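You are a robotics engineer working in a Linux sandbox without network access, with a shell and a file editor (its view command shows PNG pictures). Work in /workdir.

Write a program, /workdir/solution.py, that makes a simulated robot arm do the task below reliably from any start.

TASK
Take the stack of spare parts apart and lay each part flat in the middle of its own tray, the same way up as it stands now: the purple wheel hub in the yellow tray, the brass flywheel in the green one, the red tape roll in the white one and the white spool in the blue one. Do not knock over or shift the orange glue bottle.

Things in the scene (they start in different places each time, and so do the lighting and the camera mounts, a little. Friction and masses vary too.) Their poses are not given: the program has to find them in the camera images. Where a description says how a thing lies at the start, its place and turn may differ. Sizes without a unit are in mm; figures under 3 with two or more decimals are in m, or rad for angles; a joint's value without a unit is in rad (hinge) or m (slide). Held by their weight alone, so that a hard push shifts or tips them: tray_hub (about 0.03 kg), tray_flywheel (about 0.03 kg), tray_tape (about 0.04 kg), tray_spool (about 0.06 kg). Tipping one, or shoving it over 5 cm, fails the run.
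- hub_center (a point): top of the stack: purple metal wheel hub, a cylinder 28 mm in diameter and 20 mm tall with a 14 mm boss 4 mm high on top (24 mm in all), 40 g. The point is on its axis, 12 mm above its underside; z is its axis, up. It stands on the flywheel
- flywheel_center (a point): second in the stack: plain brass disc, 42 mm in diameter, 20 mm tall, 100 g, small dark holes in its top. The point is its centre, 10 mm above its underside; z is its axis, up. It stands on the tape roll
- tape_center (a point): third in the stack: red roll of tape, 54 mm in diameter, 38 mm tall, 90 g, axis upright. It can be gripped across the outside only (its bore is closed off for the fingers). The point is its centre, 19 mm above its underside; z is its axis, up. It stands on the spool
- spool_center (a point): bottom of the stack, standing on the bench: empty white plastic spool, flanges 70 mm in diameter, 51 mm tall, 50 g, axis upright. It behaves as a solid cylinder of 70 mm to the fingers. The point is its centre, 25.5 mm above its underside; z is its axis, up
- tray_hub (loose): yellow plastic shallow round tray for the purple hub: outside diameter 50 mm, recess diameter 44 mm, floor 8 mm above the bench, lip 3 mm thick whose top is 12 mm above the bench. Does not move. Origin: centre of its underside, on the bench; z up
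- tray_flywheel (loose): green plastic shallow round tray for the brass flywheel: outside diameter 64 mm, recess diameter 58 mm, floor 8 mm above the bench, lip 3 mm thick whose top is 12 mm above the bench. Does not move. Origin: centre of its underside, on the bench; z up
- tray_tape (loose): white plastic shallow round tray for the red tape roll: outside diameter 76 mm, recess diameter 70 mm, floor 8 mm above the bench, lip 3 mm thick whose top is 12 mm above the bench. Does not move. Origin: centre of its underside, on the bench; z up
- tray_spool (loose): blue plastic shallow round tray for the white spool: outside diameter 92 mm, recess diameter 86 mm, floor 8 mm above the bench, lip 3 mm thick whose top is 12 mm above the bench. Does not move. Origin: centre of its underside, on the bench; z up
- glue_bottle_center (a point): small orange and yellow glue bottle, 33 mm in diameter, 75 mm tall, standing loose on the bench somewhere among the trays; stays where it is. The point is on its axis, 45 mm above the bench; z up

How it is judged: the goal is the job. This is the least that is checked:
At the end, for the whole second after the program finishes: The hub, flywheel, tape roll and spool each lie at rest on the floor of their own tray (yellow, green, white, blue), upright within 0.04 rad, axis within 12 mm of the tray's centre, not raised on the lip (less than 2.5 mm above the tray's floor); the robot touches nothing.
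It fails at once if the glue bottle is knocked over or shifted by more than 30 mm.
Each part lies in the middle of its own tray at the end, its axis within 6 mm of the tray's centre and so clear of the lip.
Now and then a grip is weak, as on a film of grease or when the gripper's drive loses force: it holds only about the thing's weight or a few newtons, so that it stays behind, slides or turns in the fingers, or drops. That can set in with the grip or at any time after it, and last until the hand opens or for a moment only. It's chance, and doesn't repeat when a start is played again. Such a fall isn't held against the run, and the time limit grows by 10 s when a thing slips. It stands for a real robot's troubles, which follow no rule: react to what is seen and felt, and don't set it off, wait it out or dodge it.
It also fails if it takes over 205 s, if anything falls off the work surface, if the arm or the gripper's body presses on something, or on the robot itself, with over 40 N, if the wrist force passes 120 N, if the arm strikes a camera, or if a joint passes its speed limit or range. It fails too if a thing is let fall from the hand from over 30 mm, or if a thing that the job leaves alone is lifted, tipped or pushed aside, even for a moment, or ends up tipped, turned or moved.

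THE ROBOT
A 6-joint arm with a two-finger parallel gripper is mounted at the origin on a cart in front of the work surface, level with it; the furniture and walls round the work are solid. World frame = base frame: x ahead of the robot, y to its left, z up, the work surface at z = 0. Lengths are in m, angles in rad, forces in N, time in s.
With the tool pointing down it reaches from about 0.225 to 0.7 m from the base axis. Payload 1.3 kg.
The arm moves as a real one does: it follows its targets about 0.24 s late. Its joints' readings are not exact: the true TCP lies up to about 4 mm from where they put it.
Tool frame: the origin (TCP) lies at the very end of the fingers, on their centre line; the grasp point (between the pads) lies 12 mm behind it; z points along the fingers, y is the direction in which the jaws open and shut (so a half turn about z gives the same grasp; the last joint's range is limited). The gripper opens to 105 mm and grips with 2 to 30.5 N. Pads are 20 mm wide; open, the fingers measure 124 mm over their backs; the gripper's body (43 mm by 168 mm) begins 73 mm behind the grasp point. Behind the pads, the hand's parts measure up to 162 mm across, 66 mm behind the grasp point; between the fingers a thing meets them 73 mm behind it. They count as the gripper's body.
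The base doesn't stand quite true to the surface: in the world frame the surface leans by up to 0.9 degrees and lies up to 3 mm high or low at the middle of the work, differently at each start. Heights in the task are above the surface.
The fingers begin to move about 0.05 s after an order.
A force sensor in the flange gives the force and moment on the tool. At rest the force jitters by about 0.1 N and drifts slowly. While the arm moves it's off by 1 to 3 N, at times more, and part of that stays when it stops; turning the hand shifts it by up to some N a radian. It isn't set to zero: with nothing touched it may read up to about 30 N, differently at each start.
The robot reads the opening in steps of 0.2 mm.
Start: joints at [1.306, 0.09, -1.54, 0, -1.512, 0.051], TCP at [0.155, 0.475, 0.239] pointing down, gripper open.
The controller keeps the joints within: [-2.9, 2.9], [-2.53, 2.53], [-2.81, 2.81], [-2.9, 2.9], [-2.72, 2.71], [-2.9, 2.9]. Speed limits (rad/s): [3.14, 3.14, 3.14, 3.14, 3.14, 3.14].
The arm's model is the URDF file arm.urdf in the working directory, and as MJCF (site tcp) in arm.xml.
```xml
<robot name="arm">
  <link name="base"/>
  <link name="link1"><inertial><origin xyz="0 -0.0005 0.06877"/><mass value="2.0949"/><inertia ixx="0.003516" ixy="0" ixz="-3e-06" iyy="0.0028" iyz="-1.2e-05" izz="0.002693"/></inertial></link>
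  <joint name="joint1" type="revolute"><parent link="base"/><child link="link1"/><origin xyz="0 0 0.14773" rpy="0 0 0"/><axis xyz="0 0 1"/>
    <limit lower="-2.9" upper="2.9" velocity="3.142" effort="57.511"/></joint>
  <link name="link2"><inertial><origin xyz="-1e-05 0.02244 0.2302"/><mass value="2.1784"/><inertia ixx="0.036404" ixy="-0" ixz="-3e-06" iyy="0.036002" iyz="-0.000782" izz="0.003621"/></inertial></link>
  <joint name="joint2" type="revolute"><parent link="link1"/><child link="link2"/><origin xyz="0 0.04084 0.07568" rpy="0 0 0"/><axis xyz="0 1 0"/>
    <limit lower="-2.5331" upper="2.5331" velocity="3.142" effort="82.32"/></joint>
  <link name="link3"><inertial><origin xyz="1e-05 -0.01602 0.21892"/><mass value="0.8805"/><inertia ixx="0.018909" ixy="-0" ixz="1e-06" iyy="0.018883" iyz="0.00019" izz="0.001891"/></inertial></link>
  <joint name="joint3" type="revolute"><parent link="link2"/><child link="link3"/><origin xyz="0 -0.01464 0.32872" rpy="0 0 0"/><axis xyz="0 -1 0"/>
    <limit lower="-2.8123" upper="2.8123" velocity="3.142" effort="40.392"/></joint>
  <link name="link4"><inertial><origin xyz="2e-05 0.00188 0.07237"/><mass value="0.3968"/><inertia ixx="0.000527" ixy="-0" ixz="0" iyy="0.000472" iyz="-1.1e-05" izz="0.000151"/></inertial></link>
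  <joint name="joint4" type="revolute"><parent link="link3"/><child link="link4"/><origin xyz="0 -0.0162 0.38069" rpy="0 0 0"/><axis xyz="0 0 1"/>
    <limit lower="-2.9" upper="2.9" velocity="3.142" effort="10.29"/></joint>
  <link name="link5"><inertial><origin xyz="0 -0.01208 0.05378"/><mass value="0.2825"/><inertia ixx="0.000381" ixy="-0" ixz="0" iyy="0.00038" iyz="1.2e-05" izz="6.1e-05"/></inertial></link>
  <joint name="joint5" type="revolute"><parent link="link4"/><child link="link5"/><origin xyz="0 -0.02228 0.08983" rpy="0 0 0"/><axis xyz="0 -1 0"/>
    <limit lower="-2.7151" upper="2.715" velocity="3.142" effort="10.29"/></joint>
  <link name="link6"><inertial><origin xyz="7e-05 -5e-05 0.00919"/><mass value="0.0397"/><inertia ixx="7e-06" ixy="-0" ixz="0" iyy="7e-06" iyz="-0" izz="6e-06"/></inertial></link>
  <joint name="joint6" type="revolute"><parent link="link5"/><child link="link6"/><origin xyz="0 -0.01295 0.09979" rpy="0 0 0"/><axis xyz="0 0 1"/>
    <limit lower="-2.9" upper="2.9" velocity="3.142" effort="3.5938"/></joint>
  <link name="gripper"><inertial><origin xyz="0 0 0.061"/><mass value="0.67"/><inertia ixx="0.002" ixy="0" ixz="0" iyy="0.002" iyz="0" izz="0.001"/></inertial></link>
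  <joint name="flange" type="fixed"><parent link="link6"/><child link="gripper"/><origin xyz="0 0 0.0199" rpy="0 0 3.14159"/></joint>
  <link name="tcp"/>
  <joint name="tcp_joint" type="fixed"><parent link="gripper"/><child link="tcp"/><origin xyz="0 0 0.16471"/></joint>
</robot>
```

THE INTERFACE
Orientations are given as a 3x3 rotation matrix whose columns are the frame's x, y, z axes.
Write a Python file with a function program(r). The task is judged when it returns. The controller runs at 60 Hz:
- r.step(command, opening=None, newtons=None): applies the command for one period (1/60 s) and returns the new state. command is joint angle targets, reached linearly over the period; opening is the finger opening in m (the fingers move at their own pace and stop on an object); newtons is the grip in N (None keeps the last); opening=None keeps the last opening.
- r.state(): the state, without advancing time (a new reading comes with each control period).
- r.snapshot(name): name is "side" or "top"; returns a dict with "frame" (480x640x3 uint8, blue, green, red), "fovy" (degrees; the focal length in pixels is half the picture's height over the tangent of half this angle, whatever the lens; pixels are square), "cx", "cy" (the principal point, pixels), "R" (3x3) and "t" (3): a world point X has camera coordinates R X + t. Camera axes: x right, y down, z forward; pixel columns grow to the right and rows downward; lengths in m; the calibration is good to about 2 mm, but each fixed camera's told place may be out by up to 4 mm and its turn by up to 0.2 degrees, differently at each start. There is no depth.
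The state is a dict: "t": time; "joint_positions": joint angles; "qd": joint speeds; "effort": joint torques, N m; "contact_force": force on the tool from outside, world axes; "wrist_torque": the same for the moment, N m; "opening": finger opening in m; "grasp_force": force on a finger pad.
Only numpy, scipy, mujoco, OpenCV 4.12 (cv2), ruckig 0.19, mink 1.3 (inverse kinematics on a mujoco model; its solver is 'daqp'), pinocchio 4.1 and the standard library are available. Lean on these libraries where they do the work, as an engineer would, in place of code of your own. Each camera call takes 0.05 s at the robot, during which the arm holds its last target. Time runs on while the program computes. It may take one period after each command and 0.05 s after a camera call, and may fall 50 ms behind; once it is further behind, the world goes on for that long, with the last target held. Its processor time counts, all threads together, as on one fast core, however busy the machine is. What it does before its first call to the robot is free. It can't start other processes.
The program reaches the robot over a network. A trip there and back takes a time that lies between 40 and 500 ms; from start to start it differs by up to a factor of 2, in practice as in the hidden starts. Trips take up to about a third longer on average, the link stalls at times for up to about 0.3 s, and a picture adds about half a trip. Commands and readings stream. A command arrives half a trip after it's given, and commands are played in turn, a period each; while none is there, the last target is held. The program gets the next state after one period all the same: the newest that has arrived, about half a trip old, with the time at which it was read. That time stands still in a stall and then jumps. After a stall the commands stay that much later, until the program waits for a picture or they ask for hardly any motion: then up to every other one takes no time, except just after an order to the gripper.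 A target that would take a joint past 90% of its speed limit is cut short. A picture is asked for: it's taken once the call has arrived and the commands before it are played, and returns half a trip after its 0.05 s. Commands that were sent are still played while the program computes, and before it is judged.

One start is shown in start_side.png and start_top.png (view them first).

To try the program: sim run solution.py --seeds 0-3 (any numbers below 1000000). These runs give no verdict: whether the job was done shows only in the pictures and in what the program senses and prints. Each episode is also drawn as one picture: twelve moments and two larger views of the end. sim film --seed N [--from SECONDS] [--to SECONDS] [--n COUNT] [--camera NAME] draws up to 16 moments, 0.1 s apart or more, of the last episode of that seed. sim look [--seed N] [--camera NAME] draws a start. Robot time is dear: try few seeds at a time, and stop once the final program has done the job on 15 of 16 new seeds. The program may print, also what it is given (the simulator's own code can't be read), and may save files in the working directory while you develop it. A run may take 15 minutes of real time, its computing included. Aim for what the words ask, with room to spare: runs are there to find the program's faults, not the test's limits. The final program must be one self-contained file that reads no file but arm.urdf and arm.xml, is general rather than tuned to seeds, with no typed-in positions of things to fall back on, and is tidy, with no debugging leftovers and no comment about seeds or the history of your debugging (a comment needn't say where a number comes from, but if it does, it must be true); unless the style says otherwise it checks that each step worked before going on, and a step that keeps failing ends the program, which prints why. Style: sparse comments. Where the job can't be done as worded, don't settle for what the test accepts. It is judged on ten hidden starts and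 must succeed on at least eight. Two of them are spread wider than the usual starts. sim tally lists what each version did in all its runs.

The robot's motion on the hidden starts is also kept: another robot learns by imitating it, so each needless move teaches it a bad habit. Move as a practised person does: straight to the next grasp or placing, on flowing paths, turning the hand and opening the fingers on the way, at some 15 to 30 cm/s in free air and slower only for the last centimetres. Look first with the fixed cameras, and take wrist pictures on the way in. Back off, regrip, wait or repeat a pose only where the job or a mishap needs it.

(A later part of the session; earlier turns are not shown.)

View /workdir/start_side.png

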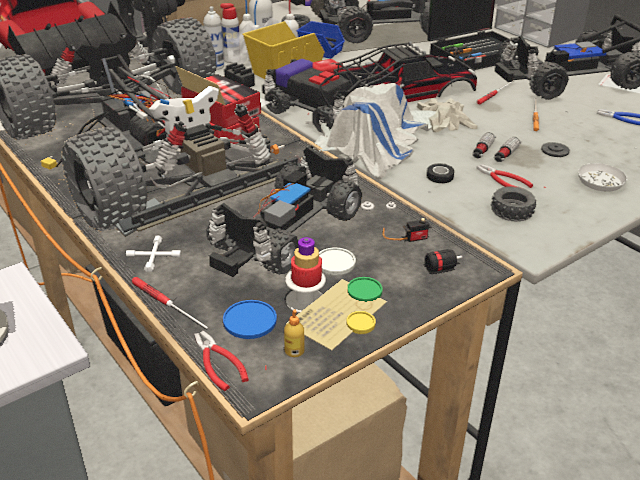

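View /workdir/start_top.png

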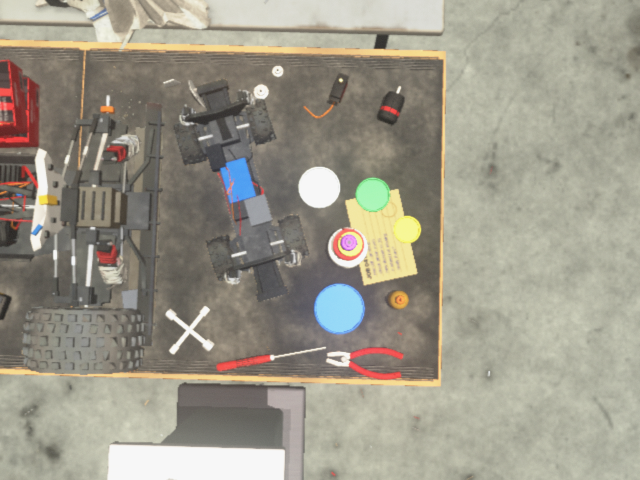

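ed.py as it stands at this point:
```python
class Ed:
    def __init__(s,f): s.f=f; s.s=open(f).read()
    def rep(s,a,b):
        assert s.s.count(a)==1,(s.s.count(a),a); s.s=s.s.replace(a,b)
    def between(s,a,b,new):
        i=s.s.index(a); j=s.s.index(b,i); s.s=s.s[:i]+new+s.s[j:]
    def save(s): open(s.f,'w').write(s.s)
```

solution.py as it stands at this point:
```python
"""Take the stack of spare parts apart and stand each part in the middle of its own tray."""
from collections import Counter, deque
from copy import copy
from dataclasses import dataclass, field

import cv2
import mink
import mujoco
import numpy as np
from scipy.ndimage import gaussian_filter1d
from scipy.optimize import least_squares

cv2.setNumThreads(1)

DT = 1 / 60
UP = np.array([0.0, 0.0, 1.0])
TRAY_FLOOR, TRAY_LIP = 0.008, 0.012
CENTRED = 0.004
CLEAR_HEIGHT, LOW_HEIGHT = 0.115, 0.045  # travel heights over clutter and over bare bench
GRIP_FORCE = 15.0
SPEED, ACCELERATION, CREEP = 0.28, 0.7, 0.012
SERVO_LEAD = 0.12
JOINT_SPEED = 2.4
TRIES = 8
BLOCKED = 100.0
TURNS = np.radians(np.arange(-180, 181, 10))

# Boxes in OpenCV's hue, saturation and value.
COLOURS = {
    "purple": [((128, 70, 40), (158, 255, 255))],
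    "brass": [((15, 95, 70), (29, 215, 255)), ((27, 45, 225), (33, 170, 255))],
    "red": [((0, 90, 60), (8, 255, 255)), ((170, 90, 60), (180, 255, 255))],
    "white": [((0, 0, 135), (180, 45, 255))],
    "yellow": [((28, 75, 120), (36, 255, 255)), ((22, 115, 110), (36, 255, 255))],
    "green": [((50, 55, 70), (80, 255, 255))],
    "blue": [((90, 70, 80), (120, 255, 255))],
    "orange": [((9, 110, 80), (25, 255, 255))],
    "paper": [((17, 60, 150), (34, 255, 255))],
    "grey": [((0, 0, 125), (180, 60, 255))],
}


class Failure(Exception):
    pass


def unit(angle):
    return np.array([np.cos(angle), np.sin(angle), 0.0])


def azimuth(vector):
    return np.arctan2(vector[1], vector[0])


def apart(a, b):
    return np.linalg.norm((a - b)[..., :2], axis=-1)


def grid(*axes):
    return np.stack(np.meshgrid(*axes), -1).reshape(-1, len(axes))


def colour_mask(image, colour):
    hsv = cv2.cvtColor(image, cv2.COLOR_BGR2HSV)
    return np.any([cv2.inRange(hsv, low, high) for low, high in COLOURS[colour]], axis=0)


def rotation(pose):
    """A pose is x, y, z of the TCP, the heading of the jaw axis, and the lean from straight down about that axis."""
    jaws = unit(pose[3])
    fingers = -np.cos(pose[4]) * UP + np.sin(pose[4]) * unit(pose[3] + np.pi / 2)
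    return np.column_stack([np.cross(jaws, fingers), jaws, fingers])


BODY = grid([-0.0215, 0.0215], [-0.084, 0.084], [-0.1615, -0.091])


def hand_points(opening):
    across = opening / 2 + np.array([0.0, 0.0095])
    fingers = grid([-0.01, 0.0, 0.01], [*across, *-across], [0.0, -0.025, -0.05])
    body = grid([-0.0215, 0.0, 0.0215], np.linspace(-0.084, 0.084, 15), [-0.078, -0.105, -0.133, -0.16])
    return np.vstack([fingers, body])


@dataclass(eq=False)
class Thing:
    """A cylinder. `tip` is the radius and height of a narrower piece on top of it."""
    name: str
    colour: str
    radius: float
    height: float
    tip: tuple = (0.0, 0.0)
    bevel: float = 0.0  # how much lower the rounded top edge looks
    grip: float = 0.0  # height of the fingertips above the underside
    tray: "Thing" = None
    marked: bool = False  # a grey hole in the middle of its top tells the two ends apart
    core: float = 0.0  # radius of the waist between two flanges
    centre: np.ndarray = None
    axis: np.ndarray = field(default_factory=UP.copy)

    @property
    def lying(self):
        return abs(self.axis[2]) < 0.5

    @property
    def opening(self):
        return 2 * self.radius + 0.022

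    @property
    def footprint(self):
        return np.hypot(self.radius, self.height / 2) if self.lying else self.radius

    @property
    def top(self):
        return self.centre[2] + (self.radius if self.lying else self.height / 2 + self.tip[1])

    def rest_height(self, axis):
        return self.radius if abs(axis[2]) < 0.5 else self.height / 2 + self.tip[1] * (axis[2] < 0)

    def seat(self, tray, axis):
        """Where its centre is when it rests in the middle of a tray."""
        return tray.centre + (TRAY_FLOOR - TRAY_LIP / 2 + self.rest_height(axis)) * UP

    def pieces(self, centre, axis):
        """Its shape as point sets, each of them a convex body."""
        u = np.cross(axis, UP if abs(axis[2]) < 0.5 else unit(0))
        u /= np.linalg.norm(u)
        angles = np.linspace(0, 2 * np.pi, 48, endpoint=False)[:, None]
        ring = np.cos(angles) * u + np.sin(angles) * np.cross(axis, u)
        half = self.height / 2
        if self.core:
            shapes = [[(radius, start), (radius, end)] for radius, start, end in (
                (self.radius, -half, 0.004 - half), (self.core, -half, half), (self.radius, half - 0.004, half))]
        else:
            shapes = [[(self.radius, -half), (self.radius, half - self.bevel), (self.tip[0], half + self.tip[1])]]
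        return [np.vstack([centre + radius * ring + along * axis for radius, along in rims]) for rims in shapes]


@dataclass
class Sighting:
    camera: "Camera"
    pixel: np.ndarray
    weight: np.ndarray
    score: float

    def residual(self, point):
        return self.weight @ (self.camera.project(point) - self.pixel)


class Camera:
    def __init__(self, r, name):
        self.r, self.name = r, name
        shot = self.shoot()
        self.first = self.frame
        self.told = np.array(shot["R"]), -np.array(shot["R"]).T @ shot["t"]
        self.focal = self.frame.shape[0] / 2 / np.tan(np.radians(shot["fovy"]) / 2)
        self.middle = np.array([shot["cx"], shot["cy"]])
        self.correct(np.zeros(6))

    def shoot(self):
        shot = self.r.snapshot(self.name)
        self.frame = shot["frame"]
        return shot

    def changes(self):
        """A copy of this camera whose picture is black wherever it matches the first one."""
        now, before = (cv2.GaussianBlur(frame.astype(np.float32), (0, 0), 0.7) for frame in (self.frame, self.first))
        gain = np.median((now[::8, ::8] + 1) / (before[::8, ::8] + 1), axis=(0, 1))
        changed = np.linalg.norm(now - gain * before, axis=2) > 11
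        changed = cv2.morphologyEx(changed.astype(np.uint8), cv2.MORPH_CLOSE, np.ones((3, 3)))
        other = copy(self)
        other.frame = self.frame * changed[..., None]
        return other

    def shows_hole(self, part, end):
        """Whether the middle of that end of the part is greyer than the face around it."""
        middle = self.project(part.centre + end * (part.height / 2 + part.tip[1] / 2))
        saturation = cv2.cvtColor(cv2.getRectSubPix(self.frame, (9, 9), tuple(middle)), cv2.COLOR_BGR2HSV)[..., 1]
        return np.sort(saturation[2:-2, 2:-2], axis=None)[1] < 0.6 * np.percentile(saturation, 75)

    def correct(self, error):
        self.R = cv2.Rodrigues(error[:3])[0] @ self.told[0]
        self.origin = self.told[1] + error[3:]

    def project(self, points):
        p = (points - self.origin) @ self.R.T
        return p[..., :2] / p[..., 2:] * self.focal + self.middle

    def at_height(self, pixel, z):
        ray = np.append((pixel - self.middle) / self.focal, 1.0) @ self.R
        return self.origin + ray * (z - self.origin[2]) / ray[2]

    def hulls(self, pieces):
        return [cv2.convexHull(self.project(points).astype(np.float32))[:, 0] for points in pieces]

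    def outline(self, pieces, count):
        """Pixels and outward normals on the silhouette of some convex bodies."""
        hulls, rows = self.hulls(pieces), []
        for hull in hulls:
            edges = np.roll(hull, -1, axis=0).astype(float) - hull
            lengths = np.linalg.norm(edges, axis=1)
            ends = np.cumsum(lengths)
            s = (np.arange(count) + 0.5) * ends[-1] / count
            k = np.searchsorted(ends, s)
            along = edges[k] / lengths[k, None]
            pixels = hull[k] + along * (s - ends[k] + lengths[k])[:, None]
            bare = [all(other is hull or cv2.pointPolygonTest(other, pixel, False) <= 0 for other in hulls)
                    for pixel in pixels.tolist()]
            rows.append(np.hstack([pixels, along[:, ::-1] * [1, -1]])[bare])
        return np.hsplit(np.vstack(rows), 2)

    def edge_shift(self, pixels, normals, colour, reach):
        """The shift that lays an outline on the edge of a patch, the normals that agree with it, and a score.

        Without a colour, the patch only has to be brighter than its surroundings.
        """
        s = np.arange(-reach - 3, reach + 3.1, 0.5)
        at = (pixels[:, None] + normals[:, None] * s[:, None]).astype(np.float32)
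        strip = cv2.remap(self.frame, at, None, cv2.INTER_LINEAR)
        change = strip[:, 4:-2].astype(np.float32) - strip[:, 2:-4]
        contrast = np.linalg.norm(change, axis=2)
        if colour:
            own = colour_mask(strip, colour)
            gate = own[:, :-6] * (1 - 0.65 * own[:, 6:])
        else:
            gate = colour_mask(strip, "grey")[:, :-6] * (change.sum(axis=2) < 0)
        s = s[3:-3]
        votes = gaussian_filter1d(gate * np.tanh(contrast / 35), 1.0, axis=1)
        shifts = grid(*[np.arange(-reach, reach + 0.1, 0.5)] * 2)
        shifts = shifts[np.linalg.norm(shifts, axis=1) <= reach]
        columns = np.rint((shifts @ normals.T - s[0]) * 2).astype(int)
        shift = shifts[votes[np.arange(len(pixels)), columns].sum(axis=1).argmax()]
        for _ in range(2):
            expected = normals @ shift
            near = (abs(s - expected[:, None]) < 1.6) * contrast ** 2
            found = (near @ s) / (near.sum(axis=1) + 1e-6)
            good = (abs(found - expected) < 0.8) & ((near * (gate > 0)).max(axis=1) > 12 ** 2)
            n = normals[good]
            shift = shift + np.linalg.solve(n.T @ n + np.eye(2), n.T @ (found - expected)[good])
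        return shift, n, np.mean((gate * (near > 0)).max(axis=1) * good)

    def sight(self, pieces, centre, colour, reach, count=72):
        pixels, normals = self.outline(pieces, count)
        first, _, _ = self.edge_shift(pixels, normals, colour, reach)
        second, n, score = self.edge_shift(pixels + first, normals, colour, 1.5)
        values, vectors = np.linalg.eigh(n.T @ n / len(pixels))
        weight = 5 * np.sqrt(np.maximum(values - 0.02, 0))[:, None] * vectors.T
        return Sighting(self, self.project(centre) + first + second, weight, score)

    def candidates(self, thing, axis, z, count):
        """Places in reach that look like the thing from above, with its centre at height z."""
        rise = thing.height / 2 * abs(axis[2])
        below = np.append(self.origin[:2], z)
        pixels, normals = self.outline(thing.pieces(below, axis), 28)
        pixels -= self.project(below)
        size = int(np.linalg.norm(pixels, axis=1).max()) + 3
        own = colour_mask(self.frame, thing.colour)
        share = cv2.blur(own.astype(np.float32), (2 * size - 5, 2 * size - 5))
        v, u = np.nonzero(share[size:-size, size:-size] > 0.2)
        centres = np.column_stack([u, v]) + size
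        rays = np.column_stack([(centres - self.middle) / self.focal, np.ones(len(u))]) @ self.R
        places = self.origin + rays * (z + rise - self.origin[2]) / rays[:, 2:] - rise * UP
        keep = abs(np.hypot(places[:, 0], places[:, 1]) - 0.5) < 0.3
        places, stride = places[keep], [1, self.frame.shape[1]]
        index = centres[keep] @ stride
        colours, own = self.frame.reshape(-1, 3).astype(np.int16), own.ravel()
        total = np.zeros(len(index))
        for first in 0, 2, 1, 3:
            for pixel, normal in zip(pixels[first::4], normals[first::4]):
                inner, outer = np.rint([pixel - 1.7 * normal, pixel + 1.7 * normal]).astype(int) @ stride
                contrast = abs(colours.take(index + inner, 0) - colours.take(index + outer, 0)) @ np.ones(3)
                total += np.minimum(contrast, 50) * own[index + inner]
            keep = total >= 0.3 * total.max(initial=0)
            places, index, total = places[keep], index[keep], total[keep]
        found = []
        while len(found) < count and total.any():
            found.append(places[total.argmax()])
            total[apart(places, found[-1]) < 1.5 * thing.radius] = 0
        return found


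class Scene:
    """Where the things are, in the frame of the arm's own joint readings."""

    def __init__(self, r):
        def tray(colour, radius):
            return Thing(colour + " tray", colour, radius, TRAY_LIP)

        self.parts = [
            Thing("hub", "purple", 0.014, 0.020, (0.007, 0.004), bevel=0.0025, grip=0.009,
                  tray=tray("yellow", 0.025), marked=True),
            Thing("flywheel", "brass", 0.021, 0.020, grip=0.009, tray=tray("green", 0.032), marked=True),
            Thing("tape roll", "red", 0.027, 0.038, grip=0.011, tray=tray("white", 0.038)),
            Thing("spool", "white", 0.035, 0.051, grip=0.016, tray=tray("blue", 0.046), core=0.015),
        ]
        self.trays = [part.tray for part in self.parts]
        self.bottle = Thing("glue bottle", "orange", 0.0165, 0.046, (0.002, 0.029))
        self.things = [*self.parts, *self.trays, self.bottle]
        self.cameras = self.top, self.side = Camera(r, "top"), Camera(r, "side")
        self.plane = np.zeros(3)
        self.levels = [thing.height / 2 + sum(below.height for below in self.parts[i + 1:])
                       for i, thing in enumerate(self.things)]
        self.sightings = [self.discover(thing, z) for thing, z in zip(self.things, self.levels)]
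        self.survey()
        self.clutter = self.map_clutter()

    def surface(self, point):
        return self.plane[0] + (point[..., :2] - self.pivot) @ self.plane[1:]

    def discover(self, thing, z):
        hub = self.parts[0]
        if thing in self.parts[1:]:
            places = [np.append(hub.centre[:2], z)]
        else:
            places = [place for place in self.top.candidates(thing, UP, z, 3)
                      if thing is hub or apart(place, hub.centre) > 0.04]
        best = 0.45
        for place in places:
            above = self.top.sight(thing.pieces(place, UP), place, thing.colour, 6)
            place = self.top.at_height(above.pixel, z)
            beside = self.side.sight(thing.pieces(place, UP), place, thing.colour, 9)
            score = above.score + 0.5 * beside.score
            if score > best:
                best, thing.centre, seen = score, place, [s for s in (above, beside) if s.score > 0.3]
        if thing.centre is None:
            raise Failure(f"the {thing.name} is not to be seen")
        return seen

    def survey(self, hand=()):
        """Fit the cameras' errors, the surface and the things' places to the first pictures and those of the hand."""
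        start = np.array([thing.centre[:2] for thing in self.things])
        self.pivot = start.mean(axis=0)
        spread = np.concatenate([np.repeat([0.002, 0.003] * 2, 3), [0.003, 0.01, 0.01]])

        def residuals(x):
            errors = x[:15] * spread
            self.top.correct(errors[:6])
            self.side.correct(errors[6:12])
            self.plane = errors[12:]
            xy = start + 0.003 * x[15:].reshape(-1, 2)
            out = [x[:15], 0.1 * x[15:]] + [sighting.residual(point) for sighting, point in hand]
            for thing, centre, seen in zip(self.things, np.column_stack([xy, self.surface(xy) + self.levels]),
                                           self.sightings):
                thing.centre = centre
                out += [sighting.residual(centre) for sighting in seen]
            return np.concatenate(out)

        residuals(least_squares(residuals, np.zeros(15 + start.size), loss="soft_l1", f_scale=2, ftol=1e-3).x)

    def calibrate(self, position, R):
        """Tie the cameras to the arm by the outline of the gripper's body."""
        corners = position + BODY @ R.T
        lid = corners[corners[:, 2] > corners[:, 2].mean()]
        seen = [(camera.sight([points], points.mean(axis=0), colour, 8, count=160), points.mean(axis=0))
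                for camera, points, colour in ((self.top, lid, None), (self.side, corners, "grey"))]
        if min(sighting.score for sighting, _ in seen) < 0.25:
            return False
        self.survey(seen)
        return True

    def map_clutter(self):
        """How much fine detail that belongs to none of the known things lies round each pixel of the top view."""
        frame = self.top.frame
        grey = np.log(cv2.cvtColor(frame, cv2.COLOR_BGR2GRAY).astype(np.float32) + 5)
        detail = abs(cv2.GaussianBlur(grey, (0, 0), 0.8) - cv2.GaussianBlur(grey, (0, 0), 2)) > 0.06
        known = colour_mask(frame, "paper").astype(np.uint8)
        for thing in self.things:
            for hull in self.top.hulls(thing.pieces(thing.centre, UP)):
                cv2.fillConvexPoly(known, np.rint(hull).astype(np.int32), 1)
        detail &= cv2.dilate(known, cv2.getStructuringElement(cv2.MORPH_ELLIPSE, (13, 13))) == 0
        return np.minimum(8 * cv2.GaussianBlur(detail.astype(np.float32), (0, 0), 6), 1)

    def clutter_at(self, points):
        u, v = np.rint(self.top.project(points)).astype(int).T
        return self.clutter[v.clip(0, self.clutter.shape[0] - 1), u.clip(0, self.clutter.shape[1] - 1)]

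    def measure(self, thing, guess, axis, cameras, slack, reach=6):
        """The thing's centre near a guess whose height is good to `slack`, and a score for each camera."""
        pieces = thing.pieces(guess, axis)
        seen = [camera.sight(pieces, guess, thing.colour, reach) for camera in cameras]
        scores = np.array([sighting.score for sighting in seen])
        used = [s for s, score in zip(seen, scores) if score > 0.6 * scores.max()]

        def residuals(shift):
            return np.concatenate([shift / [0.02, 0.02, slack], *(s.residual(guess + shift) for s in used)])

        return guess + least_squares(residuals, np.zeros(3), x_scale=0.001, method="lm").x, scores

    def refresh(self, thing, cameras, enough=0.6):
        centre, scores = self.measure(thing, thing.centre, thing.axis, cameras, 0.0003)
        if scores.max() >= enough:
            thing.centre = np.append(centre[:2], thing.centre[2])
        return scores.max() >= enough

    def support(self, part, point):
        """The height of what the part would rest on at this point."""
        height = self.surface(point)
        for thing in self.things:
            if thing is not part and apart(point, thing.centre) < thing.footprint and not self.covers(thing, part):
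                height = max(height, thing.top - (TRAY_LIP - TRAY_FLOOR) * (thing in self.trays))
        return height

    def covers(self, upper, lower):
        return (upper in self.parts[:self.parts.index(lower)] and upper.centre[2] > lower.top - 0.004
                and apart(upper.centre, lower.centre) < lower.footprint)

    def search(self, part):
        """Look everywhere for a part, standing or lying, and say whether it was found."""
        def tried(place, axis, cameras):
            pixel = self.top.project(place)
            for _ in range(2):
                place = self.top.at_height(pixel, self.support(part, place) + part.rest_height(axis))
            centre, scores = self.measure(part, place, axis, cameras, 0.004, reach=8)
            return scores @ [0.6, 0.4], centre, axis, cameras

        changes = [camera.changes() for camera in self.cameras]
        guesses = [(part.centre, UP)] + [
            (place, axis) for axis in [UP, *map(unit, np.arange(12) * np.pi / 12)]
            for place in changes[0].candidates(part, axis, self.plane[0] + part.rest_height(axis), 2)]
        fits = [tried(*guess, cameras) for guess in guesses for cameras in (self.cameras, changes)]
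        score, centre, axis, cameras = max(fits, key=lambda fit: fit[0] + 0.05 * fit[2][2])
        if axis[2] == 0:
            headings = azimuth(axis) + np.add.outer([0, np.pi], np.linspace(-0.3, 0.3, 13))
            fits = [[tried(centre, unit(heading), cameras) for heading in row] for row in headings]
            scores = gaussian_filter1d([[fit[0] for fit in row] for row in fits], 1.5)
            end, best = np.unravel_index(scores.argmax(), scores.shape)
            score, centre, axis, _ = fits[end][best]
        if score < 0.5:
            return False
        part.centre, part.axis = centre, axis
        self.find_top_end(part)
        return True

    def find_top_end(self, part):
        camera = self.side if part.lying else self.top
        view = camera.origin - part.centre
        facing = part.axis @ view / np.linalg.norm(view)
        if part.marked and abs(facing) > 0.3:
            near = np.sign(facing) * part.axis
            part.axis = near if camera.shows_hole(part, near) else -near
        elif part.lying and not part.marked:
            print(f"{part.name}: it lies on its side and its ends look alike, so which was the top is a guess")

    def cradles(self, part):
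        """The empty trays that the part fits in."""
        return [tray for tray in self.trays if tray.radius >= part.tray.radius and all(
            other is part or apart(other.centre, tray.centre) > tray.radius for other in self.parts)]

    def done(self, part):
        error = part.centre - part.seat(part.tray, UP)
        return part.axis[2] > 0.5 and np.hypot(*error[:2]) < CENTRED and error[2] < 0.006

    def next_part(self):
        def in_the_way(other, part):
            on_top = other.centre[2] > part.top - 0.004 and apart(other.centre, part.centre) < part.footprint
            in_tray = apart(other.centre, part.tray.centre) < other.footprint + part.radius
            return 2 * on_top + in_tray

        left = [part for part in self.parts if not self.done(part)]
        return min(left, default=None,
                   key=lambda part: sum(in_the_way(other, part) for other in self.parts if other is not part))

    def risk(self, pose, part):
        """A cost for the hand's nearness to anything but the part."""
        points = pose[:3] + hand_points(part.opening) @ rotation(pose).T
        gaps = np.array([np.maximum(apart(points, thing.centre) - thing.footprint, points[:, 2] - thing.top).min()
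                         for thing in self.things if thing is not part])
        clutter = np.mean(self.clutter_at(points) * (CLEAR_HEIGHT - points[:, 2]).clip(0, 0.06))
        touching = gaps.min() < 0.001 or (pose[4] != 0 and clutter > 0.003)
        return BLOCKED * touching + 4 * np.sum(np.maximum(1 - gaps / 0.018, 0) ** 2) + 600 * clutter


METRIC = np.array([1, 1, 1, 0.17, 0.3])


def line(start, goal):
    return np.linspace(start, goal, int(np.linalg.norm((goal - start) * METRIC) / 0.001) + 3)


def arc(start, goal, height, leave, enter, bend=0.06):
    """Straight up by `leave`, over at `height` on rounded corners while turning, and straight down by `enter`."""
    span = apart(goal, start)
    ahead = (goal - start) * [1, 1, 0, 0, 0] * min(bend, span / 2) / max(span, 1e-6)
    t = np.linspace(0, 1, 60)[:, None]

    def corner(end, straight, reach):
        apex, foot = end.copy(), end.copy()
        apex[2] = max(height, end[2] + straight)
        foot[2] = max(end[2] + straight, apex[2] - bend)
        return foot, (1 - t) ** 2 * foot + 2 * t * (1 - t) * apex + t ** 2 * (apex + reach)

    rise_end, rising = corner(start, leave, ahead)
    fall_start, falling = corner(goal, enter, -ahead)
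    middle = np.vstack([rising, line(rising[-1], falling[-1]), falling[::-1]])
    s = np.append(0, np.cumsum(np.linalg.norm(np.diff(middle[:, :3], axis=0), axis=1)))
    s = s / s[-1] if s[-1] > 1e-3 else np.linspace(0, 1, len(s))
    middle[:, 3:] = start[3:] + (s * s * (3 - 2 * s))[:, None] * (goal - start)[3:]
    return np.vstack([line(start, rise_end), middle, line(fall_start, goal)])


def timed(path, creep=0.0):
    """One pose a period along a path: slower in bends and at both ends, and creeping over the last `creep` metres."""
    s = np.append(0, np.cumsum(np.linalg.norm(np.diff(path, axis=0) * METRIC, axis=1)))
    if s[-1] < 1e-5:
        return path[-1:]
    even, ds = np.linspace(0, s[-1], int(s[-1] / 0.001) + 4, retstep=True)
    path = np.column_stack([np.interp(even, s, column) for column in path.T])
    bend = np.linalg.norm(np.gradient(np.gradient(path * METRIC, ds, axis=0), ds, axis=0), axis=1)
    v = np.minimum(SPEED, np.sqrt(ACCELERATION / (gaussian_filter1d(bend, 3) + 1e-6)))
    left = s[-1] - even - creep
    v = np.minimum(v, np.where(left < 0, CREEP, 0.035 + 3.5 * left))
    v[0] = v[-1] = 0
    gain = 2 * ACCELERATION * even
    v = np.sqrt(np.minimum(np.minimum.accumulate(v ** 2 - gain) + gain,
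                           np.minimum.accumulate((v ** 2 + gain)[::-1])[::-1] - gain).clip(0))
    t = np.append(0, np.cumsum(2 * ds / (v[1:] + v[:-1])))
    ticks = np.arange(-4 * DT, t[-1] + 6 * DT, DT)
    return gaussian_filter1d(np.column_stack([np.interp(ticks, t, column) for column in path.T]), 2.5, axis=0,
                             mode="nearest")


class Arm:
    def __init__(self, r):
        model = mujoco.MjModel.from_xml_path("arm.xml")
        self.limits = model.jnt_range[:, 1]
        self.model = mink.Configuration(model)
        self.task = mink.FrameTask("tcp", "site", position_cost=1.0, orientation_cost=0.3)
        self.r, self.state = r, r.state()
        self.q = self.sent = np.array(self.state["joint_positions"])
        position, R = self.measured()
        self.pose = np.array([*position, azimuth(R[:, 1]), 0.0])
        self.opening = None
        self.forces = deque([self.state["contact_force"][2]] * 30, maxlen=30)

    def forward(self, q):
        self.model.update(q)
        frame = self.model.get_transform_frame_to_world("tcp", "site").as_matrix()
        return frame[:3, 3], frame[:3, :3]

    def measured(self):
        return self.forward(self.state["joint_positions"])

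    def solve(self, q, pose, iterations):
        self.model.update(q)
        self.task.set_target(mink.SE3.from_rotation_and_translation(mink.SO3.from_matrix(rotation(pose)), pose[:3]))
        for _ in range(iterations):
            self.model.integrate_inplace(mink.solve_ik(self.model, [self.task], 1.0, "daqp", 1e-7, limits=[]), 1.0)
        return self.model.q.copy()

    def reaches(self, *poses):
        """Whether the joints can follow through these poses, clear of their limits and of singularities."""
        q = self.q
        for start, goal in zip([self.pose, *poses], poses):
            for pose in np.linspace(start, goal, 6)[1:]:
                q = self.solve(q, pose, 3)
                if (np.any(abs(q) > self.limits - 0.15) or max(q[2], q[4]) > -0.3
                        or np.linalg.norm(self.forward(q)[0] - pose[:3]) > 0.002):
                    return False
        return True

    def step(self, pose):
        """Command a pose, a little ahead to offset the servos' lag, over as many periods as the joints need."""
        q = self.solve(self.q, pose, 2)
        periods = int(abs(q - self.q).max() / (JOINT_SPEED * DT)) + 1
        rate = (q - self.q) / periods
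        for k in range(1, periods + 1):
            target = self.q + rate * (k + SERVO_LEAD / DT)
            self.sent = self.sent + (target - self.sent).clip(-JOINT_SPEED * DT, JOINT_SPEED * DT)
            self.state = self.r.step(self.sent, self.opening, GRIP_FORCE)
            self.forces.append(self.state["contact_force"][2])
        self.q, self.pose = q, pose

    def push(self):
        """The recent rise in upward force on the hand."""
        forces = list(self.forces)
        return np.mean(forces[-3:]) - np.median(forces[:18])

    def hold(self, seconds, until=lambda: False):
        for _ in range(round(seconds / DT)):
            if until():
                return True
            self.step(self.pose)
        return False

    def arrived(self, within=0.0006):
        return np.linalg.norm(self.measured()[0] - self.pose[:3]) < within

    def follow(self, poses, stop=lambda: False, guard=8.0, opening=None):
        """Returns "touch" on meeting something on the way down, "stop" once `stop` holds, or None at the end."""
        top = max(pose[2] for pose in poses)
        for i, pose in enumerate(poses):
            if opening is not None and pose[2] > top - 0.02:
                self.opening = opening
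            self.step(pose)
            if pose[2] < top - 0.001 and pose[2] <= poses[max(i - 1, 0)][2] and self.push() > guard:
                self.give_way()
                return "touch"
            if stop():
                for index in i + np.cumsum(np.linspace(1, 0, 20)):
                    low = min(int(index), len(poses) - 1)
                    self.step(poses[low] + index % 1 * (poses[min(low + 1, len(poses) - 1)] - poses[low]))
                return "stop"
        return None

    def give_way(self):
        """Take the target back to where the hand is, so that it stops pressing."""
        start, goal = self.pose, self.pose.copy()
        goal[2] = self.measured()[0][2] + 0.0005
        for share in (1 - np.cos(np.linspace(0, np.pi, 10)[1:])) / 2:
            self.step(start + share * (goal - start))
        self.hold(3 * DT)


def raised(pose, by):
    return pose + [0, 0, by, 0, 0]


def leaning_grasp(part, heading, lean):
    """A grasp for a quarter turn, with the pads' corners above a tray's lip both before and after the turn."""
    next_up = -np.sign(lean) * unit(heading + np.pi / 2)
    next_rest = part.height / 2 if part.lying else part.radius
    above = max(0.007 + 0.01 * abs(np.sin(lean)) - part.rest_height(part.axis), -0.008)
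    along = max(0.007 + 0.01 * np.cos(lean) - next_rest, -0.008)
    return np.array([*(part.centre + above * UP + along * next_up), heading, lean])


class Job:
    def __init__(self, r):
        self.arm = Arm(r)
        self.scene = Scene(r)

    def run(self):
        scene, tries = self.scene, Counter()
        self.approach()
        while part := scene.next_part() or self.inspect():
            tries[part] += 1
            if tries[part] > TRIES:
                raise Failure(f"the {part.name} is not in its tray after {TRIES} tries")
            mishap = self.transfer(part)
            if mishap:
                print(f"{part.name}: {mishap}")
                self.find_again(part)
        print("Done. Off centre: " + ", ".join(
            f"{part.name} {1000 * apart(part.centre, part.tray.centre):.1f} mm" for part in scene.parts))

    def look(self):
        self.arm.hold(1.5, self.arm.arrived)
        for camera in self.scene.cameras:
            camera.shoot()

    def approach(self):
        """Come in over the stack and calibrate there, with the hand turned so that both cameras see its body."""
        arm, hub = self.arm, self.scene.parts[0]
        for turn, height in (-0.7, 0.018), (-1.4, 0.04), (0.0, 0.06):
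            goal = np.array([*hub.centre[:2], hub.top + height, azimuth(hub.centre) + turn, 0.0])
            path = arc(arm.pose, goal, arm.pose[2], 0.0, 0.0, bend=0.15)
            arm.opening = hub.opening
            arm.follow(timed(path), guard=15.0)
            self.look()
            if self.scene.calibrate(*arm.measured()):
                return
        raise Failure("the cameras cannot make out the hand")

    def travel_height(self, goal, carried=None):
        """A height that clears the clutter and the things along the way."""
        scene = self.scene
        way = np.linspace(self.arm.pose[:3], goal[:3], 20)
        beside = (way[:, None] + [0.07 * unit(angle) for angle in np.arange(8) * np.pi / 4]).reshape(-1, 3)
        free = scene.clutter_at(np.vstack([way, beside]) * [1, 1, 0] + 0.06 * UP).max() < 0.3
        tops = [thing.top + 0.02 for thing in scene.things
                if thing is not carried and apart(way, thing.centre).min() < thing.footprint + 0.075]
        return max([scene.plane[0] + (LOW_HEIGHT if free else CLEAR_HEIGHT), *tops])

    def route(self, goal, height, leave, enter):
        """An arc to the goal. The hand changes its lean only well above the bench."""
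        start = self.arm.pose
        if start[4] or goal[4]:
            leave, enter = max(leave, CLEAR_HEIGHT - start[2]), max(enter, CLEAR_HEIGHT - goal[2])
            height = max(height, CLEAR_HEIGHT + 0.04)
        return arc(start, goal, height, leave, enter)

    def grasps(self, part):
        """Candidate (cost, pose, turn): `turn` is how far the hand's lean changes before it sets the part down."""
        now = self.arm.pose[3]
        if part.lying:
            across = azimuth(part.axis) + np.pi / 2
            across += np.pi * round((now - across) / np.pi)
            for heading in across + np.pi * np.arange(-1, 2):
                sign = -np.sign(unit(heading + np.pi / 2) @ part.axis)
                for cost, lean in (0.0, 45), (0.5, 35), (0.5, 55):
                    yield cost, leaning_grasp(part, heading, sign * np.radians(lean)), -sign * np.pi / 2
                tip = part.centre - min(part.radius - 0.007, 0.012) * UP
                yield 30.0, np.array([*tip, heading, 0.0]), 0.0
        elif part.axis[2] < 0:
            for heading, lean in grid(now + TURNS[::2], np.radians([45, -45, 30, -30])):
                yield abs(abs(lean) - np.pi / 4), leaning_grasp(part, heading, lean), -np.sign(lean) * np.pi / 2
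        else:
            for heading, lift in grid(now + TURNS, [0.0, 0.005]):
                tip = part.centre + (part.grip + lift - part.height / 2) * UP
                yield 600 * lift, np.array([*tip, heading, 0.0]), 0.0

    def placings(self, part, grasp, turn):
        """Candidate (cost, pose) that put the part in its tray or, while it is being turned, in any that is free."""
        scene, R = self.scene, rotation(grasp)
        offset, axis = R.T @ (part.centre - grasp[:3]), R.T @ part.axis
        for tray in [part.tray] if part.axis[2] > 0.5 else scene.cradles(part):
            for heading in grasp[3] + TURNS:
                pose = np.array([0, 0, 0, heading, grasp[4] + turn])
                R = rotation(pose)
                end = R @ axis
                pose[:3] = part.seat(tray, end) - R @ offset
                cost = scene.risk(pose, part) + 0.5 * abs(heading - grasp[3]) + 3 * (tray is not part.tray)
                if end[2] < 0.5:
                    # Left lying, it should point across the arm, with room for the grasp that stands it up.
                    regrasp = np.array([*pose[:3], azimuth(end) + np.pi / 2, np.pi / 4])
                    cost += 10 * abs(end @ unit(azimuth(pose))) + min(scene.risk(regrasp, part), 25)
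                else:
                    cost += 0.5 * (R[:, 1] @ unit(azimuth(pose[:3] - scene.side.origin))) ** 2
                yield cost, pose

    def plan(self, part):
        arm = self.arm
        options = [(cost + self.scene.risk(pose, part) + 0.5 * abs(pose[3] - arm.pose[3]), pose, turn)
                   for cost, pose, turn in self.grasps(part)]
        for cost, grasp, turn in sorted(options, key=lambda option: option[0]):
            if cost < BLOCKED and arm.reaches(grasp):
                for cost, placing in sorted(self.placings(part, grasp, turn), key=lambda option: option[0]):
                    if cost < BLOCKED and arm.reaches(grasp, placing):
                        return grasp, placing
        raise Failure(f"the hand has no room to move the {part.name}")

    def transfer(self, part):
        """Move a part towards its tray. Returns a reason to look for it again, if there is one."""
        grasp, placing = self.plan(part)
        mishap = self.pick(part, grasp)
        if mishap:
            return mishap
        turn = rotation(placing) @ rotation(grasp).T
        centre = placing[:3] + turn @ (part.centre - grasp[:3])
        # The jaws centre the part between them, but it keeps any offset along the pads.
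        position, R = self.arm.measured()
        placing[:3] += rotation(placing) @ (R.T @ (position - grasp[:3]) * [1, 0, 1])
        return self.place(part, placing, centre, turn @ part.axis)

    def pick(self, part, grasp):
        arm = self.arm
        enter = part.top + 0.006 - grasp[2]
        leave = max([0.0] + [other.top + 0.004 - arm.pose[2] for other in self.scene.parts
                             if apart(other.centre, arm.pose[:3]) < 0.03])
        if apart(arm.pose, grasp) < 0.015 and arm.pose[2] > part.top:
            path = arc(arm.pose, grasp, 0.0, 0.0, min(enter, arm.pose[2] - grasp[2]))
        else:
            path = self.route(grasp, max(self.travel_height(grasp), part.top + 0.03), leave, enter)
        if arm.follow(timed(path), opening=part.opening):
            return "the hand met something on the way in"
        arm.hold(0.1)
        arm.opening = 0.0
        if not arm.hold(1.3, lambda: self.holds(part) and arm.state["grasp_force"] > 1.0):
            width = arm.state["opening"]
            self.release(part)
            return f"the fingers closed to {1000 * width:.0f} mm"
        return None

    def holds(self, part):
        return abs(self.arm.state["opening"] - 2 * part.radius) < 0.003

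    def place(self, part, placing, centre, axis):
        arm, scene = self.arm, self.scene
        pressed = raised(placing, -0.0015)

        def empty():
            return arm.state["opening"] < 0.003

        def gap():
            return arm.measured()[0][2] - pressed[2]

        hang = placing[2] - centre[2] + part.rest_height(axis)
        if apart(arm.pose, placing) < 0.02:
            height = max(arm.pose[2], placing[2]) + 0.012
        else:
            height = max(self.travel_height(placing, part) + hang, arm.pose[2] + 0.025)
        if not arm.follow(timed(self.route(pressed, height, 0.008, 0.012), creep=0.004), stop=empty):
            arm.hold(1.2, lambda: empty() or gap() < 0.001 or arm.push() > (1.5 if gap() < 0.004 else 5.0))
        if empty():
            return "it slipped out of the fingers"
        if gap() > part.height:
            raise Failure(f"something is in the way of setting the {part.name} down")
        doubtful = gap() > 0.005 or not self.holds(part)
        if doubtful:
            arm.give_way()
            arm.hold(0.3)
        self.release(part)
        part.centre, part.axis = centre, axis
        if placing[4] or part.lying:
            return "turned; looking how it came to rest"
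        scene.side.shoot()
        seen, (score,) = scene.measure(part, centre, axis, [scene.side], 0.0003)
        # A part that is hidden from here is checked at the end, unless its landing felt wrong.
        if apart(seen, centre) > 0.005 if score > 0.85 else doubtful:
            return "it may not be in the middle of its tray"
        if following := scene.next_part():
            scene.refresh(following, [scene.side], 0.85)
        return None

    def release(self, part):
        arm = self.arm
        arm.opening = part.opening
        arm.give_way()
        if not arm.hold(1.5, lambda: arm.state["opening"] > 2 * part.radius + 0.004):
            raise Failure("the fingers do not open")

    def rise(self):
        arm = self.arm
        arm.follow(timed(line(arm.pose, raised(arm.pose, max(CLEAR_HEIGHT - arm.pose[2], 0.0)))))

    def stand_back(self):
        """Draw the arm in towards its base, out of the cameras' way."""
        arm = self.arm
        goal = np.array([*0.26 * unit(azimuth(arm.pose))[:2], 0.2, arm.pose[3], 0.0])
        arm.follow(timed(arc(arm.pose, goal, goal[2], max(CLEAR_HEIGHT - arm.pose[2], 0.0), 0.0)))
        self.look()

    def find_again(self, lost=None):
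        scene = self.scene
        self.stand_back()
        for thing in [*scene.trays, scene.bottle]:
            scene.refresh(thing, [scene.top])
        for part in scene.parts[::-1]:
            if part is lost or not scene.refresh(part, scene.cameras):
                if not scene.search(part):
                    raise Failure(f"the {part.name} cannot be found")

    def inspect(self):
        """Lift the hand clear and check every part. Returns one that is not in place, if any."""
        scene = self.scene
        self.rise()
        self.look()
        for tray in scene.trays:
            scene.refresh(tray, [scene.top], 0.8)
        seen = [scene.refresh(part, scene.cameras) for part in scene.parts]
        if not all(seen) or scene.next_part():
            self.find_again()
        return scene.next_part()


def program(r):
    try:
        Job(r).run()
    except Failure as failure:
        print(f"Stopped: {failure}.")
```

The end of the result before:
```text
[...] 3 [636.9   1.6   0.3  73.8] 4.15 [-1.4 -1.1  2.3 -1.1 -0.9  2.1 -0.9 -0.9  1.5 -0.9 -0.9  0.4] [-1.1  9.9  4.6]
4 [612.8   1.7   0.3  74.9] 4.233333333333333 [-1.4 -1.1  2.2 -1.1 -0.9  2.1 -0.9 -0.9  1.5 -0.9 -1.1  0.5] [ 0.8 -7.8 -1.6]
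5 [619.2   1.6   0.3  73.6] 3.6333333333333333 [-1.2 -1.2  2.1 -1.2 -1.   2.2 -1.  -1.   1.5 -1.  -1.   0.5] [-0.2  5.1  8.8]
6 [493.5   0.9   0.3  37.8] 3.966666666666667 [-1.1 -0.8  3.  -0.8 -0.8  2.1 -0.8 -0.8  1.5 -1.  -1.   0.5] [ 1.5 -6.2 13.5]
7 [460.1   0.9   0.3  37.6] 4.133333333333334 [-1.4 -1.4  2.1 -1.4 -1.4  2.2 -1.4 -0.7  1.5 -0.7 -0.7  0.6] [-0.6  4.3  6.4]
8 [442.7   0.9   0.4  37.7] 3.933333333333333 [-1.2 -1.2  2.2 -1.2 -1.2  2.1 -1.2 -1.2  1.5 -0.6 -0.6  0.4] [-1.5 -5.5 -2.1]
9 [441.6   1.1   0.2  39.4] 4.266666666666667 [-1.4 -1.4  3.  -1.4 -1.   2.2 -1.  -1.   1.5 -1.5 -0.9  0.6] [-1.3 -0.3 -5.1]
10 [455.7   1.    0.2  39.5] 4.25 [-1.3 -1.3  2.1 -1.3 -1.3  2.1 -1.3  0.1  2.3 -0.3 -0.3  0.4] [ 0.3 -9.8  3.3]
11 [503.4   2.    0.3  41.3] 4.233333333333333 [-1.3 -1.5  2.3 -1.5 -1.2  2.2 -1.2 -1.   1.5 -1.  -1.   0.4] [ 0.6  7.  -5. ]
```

```bash
cd /workdir; python - <<'E'
from ed import Ed
e=Ed('solution.py')
e.rep('''            places = [np.append(hub.centre[:2], z)]
        else:
            places = [place for place in self.top.candidates(thing, UP, z, 3)
                      if thing is hub or apart(place, hub.centre) > 0.04]
        best = 0.45
''','''            best, places = 0.25, [np.append(hub.centre[:2], z)]
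        else:
            best, places = 0.55, [place for place in self.top.candidates(thing, UP, z, 3)
                                  if thing is hub or apart(place, hub.centre) > 0.04]
''')
e.between("    def covers(self, upper","    def search(","")
e.rep("not self.covers(thing, part)","not thing.covers(part)")
e.rep("    def rest_height(self",'''    def covers(self, other):
        return self.centre[2] > other.top - 0.004 and apart(self.centre, other.centre) < other.footprint

    def rest_height(self''')
e.between("            on_top = other","\n        left = [",'''            return 2 * other.covers(part) + (apart(other.centre, part.tray.centre) < other.footprint + part.radius)
''')
e.between("        if not arm.follow(timed(self.route(pressed","        self.release(part)\n        part.centre",'''        event = arm.follow(timed(self.route(pressed, height, 0.008, 0.012), creep=0.004), lambda: not self.holds(part))
        if event == "stop" and not arm.hold(0.8, empty):
            event = arm.follow(timed(self.route(pressed, height, 0.0, 0.025), creep=0.015), empty)
        if not event:
            arm.hold(1.2, lambda: empty() or gap() < 0.001 or arm.push() > (1.5 if gap() < 0.004 else 5.0))
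        doubtful = gap() > 0.005 or not self.holds(part)
        if doubtful and not empty():
            arm.give_way()
            arm.hold(0.3 if self.holds(part) else 0.8, empty)
        if empty():
            return "it slipped out of the fingers"
        if gap() > part.height:
            raise Failure(f"something is in the way of setting the {part.name} down")
''')
e.between("        for part in scene.parts[::-1]:","    def inspect(",'''        if lost and not scene.search(lost):
            raise Failure(f"the {lost.name} cannot be found")
        unseen = []
        for part in scene.parts:
            covered = any(other.covers(part) for other in scene.parts)
            if not (part is lost or scene.refresh(part, scene.cameras) or covered or scene.search(part)):
                unseen.append(part)
        return unseen

''')
e.rep('''    def find_again(self, lost=None):
''','''    def find_again(self, lost=None):
        """Stand back and find everything anew. Returns the parts that were not seen."""
''')
e.rep('''            self.find_again()
''','''            for part in self.find_again():
                raise Failure(f"the {part.name} cannot be found")
''')
e.save()
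E
sed -i "s/^WHICH.*/WHICH=('hub','spool')/" inject2.py; cat solution.py harness.py inject2.py > dev.py
sed "s/^WHICH.*/WHICH=('hub','flywheel')/" inject2.py > inject3.py; cat >> inject3.py <<'E'
_ft=Scene.find_top_end; _fl=set()
def _f(self,part):
    _ft(self,part)
    if part.lying and part not in _fl: _fl.add(part); part.axis=-part.axis; print('  INJECT wrong end')
Scene.find_top_end=_f
E
cat solution.py harness.py inject3.py > dev2.py
sim run dev.py --seeds 12; sim run dev2.py --seeds 14
```

```text
seed 12: ran (63.28 s, 1.38 s of it while the program computed)
  peaks (forces smoothed over 0.04 s; joint_speed as a share of its limit): {'wrist_N': 8.51, 'joint_speed': 0.42}
  printed:
      calib [71, 67] [-0.1 -0. ] [-0.1  0.1] hub moved [ 1.5 -4.1  2.9] plane [ 2.5 10.7 -8.8]
      INJECT lay hub
      release hub push -0.0 err [ 0.1 -0.   1. ] 27.3 15.0
      true axis [49.7 86.8  0. ]
    hub: turned; looking how it came to rest
      search hub True [ 645.2 -320.3   25.4] [50.  86.6  0. ] above 21.3 [ 70.8 100. ] 0.45
      release hub push 2.8 err [ 0.8 -0.3  2.7] 27.0 15.0
      expect axis [  0.   0. 100.]
    hub: turned; looking how it came to rest
      search hub True [ 445.4 -178.1   17.9] [  0.   0. 100.] above 17.2 [100. 100.] 0.2
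      release flywheel push 2.4 err [-0.1 -0.7  1.5] 40.2 15.0
      t=35.5 tape roll shift [0. 0. 0.] [0.]
      expect axis [  0.   0. 100.]
      release tape roll push 1.7 err [ 0.5 -0.2  1.7] 53.8 15.0
      t=40.9 spool shift [-0.4 -1.7 -0. ] [73.]
      expect axis [  0.   0. 100.]
      INJECT lay spool
      WEAK spool 44.4 [(1, 74), (6, 70), (3, 70), (3, 70), (0, 10)]
      true axis [  0.   0. 100.]
    spool: it slipped out of the fingers
      search spool True [ 454.  -276.6   26.7] [  0.   0. 100.] above 25.0 [100.   88.6] 0.48
      release spool push 2.0 err [ 0.2 -0.1  1.3] 69.7 14.9
      expect axis [  0.   0. 100.]
      t=58.0 blue tray shift [0.6 0.  0. ] [53.]
    Done. Off centre: hub 2.9 mm, flywheel 0.6 mm, tape roll 0.6 mm, spool 1.1 mm
      finished at 58.0417
      top-view error [1.2 2.5] [-0.1  0.3] [0.5 0.9] [0.6 0.1]
       data/run_314248641.pkl
seed 12 drawn, picture: /workdir/pics/film_35_12.png
1 run
seed 14: ran (67.98 s, 1.39 s of it while the program computed)
  peaks (forces smoothed over 0.04 s; joint_speed as a share of its limit): {'wrist_N': 2.31, 'joint_speed': 0.66}
  printed:
      calib [70, 63] [-0.2  0. ] [-0.1  0. ] hub moved [-0.  -5.5  2.8] plane [ 2.2 -0.3  0. ]
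      INJECT lay hub
      release hub push 0.2 err [ 0.1 -0.1  1. ] 27.0 15.0
      true axis [-55.5 -83.2   0. ]
    hub: turned; looking how it came to rest
      search hub True [ 596.6 -219.8   23.3] [  -0.   -0. -100.] above 21.1 [80.6 95.8] 0.21
      t=17.4 spool shift [-0.5  0.7  0.1] [39. 48.]
      release hub push -0.1 err [ 0.  -0.1  1. ] 27.5 15.0
      expect axis [55.5 83.2  0. ]
    hub: turned; looking how it came to rest
      search hub True [ 466.  -264.7   18. ] [  0.   0. 100.] above 15.8 [ 84.7 100. ] 0.22
      t=31.0 spool shift [-0.2  0.7  0.1] [42. 48.]
      release hub push -0.2 err [ 0.1 -0.1  1. ] 27.5 15.0
      t=37.4 hub shift [-2.4 -1.3 -0. ] [99.]
      expect axis [  0.   0. 100.]
      INJECT lay flywheel
      WEAK flywheel 40.4 [(15, 40), (6, 40), (5, 41), (0, 20), (0, 0)]
      true axis [  0.   0. 100.]
    flywheel: it slipped out of the fingers
      search flywheel True [ 536.5 -353.   100.4] [  0.   0. 100.] above 98.2 [90.3 80.3] 0.36
      t=45.2 hub shift [-1.8 -0.3 -0.1] [ 96. 100.]
      t=45.2 spool shift [-0.3  1.1  0.1] [44. 47.]
      release flywheel push 1.6 err [ 0.2 -0.1  1.3] 40.4 15.0
      expect axis [  0.   0. 100.]
      release tape roll push 0.6 err [ 0.1 -0.1  0.8] 53.8 15.0
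      t=56.3 tape roll shift [-2.  -1.2 -0. ] [100.]
      t=56.3 spool shift [-2.5 -0.6 -0. ] [60.]
      expect axis [  0.   0. 100.]
      release spool push 0.1 err [0.3 0.  0.9] 69.7 12.1
      t=61.2 spool shift [-1.9 -0.2 -0. ] [93.]
      WEAK spool 58.6 [(1, 71), (12, 70), (12, 70), (12, 70), (12, 70), (12, 70), (12, 70), (12, 70), (12, 70)]
      expect axis [  0.   0. 100.]
      t=63.2 blue tray shift [ 0.  -0.2  0. ] [17.]
      t=63.2 spool shift [-1.8 -0.1 -0. ] [29. 91.]
    Done. Off centre: hub 1.9 mm, flywheel 0.8 mm, tape roll 1.1 mm, spool 1.8 mm
      finished at 63.2417
      top-view error [-1.9  0. ] [-0.3  0.8] [-0.8  1.7] [-1.6  1.1]
       data/run_31197732.pkl
seed 14 drawn, picture: /workdir/pics/film_36_14.png
1 run
```

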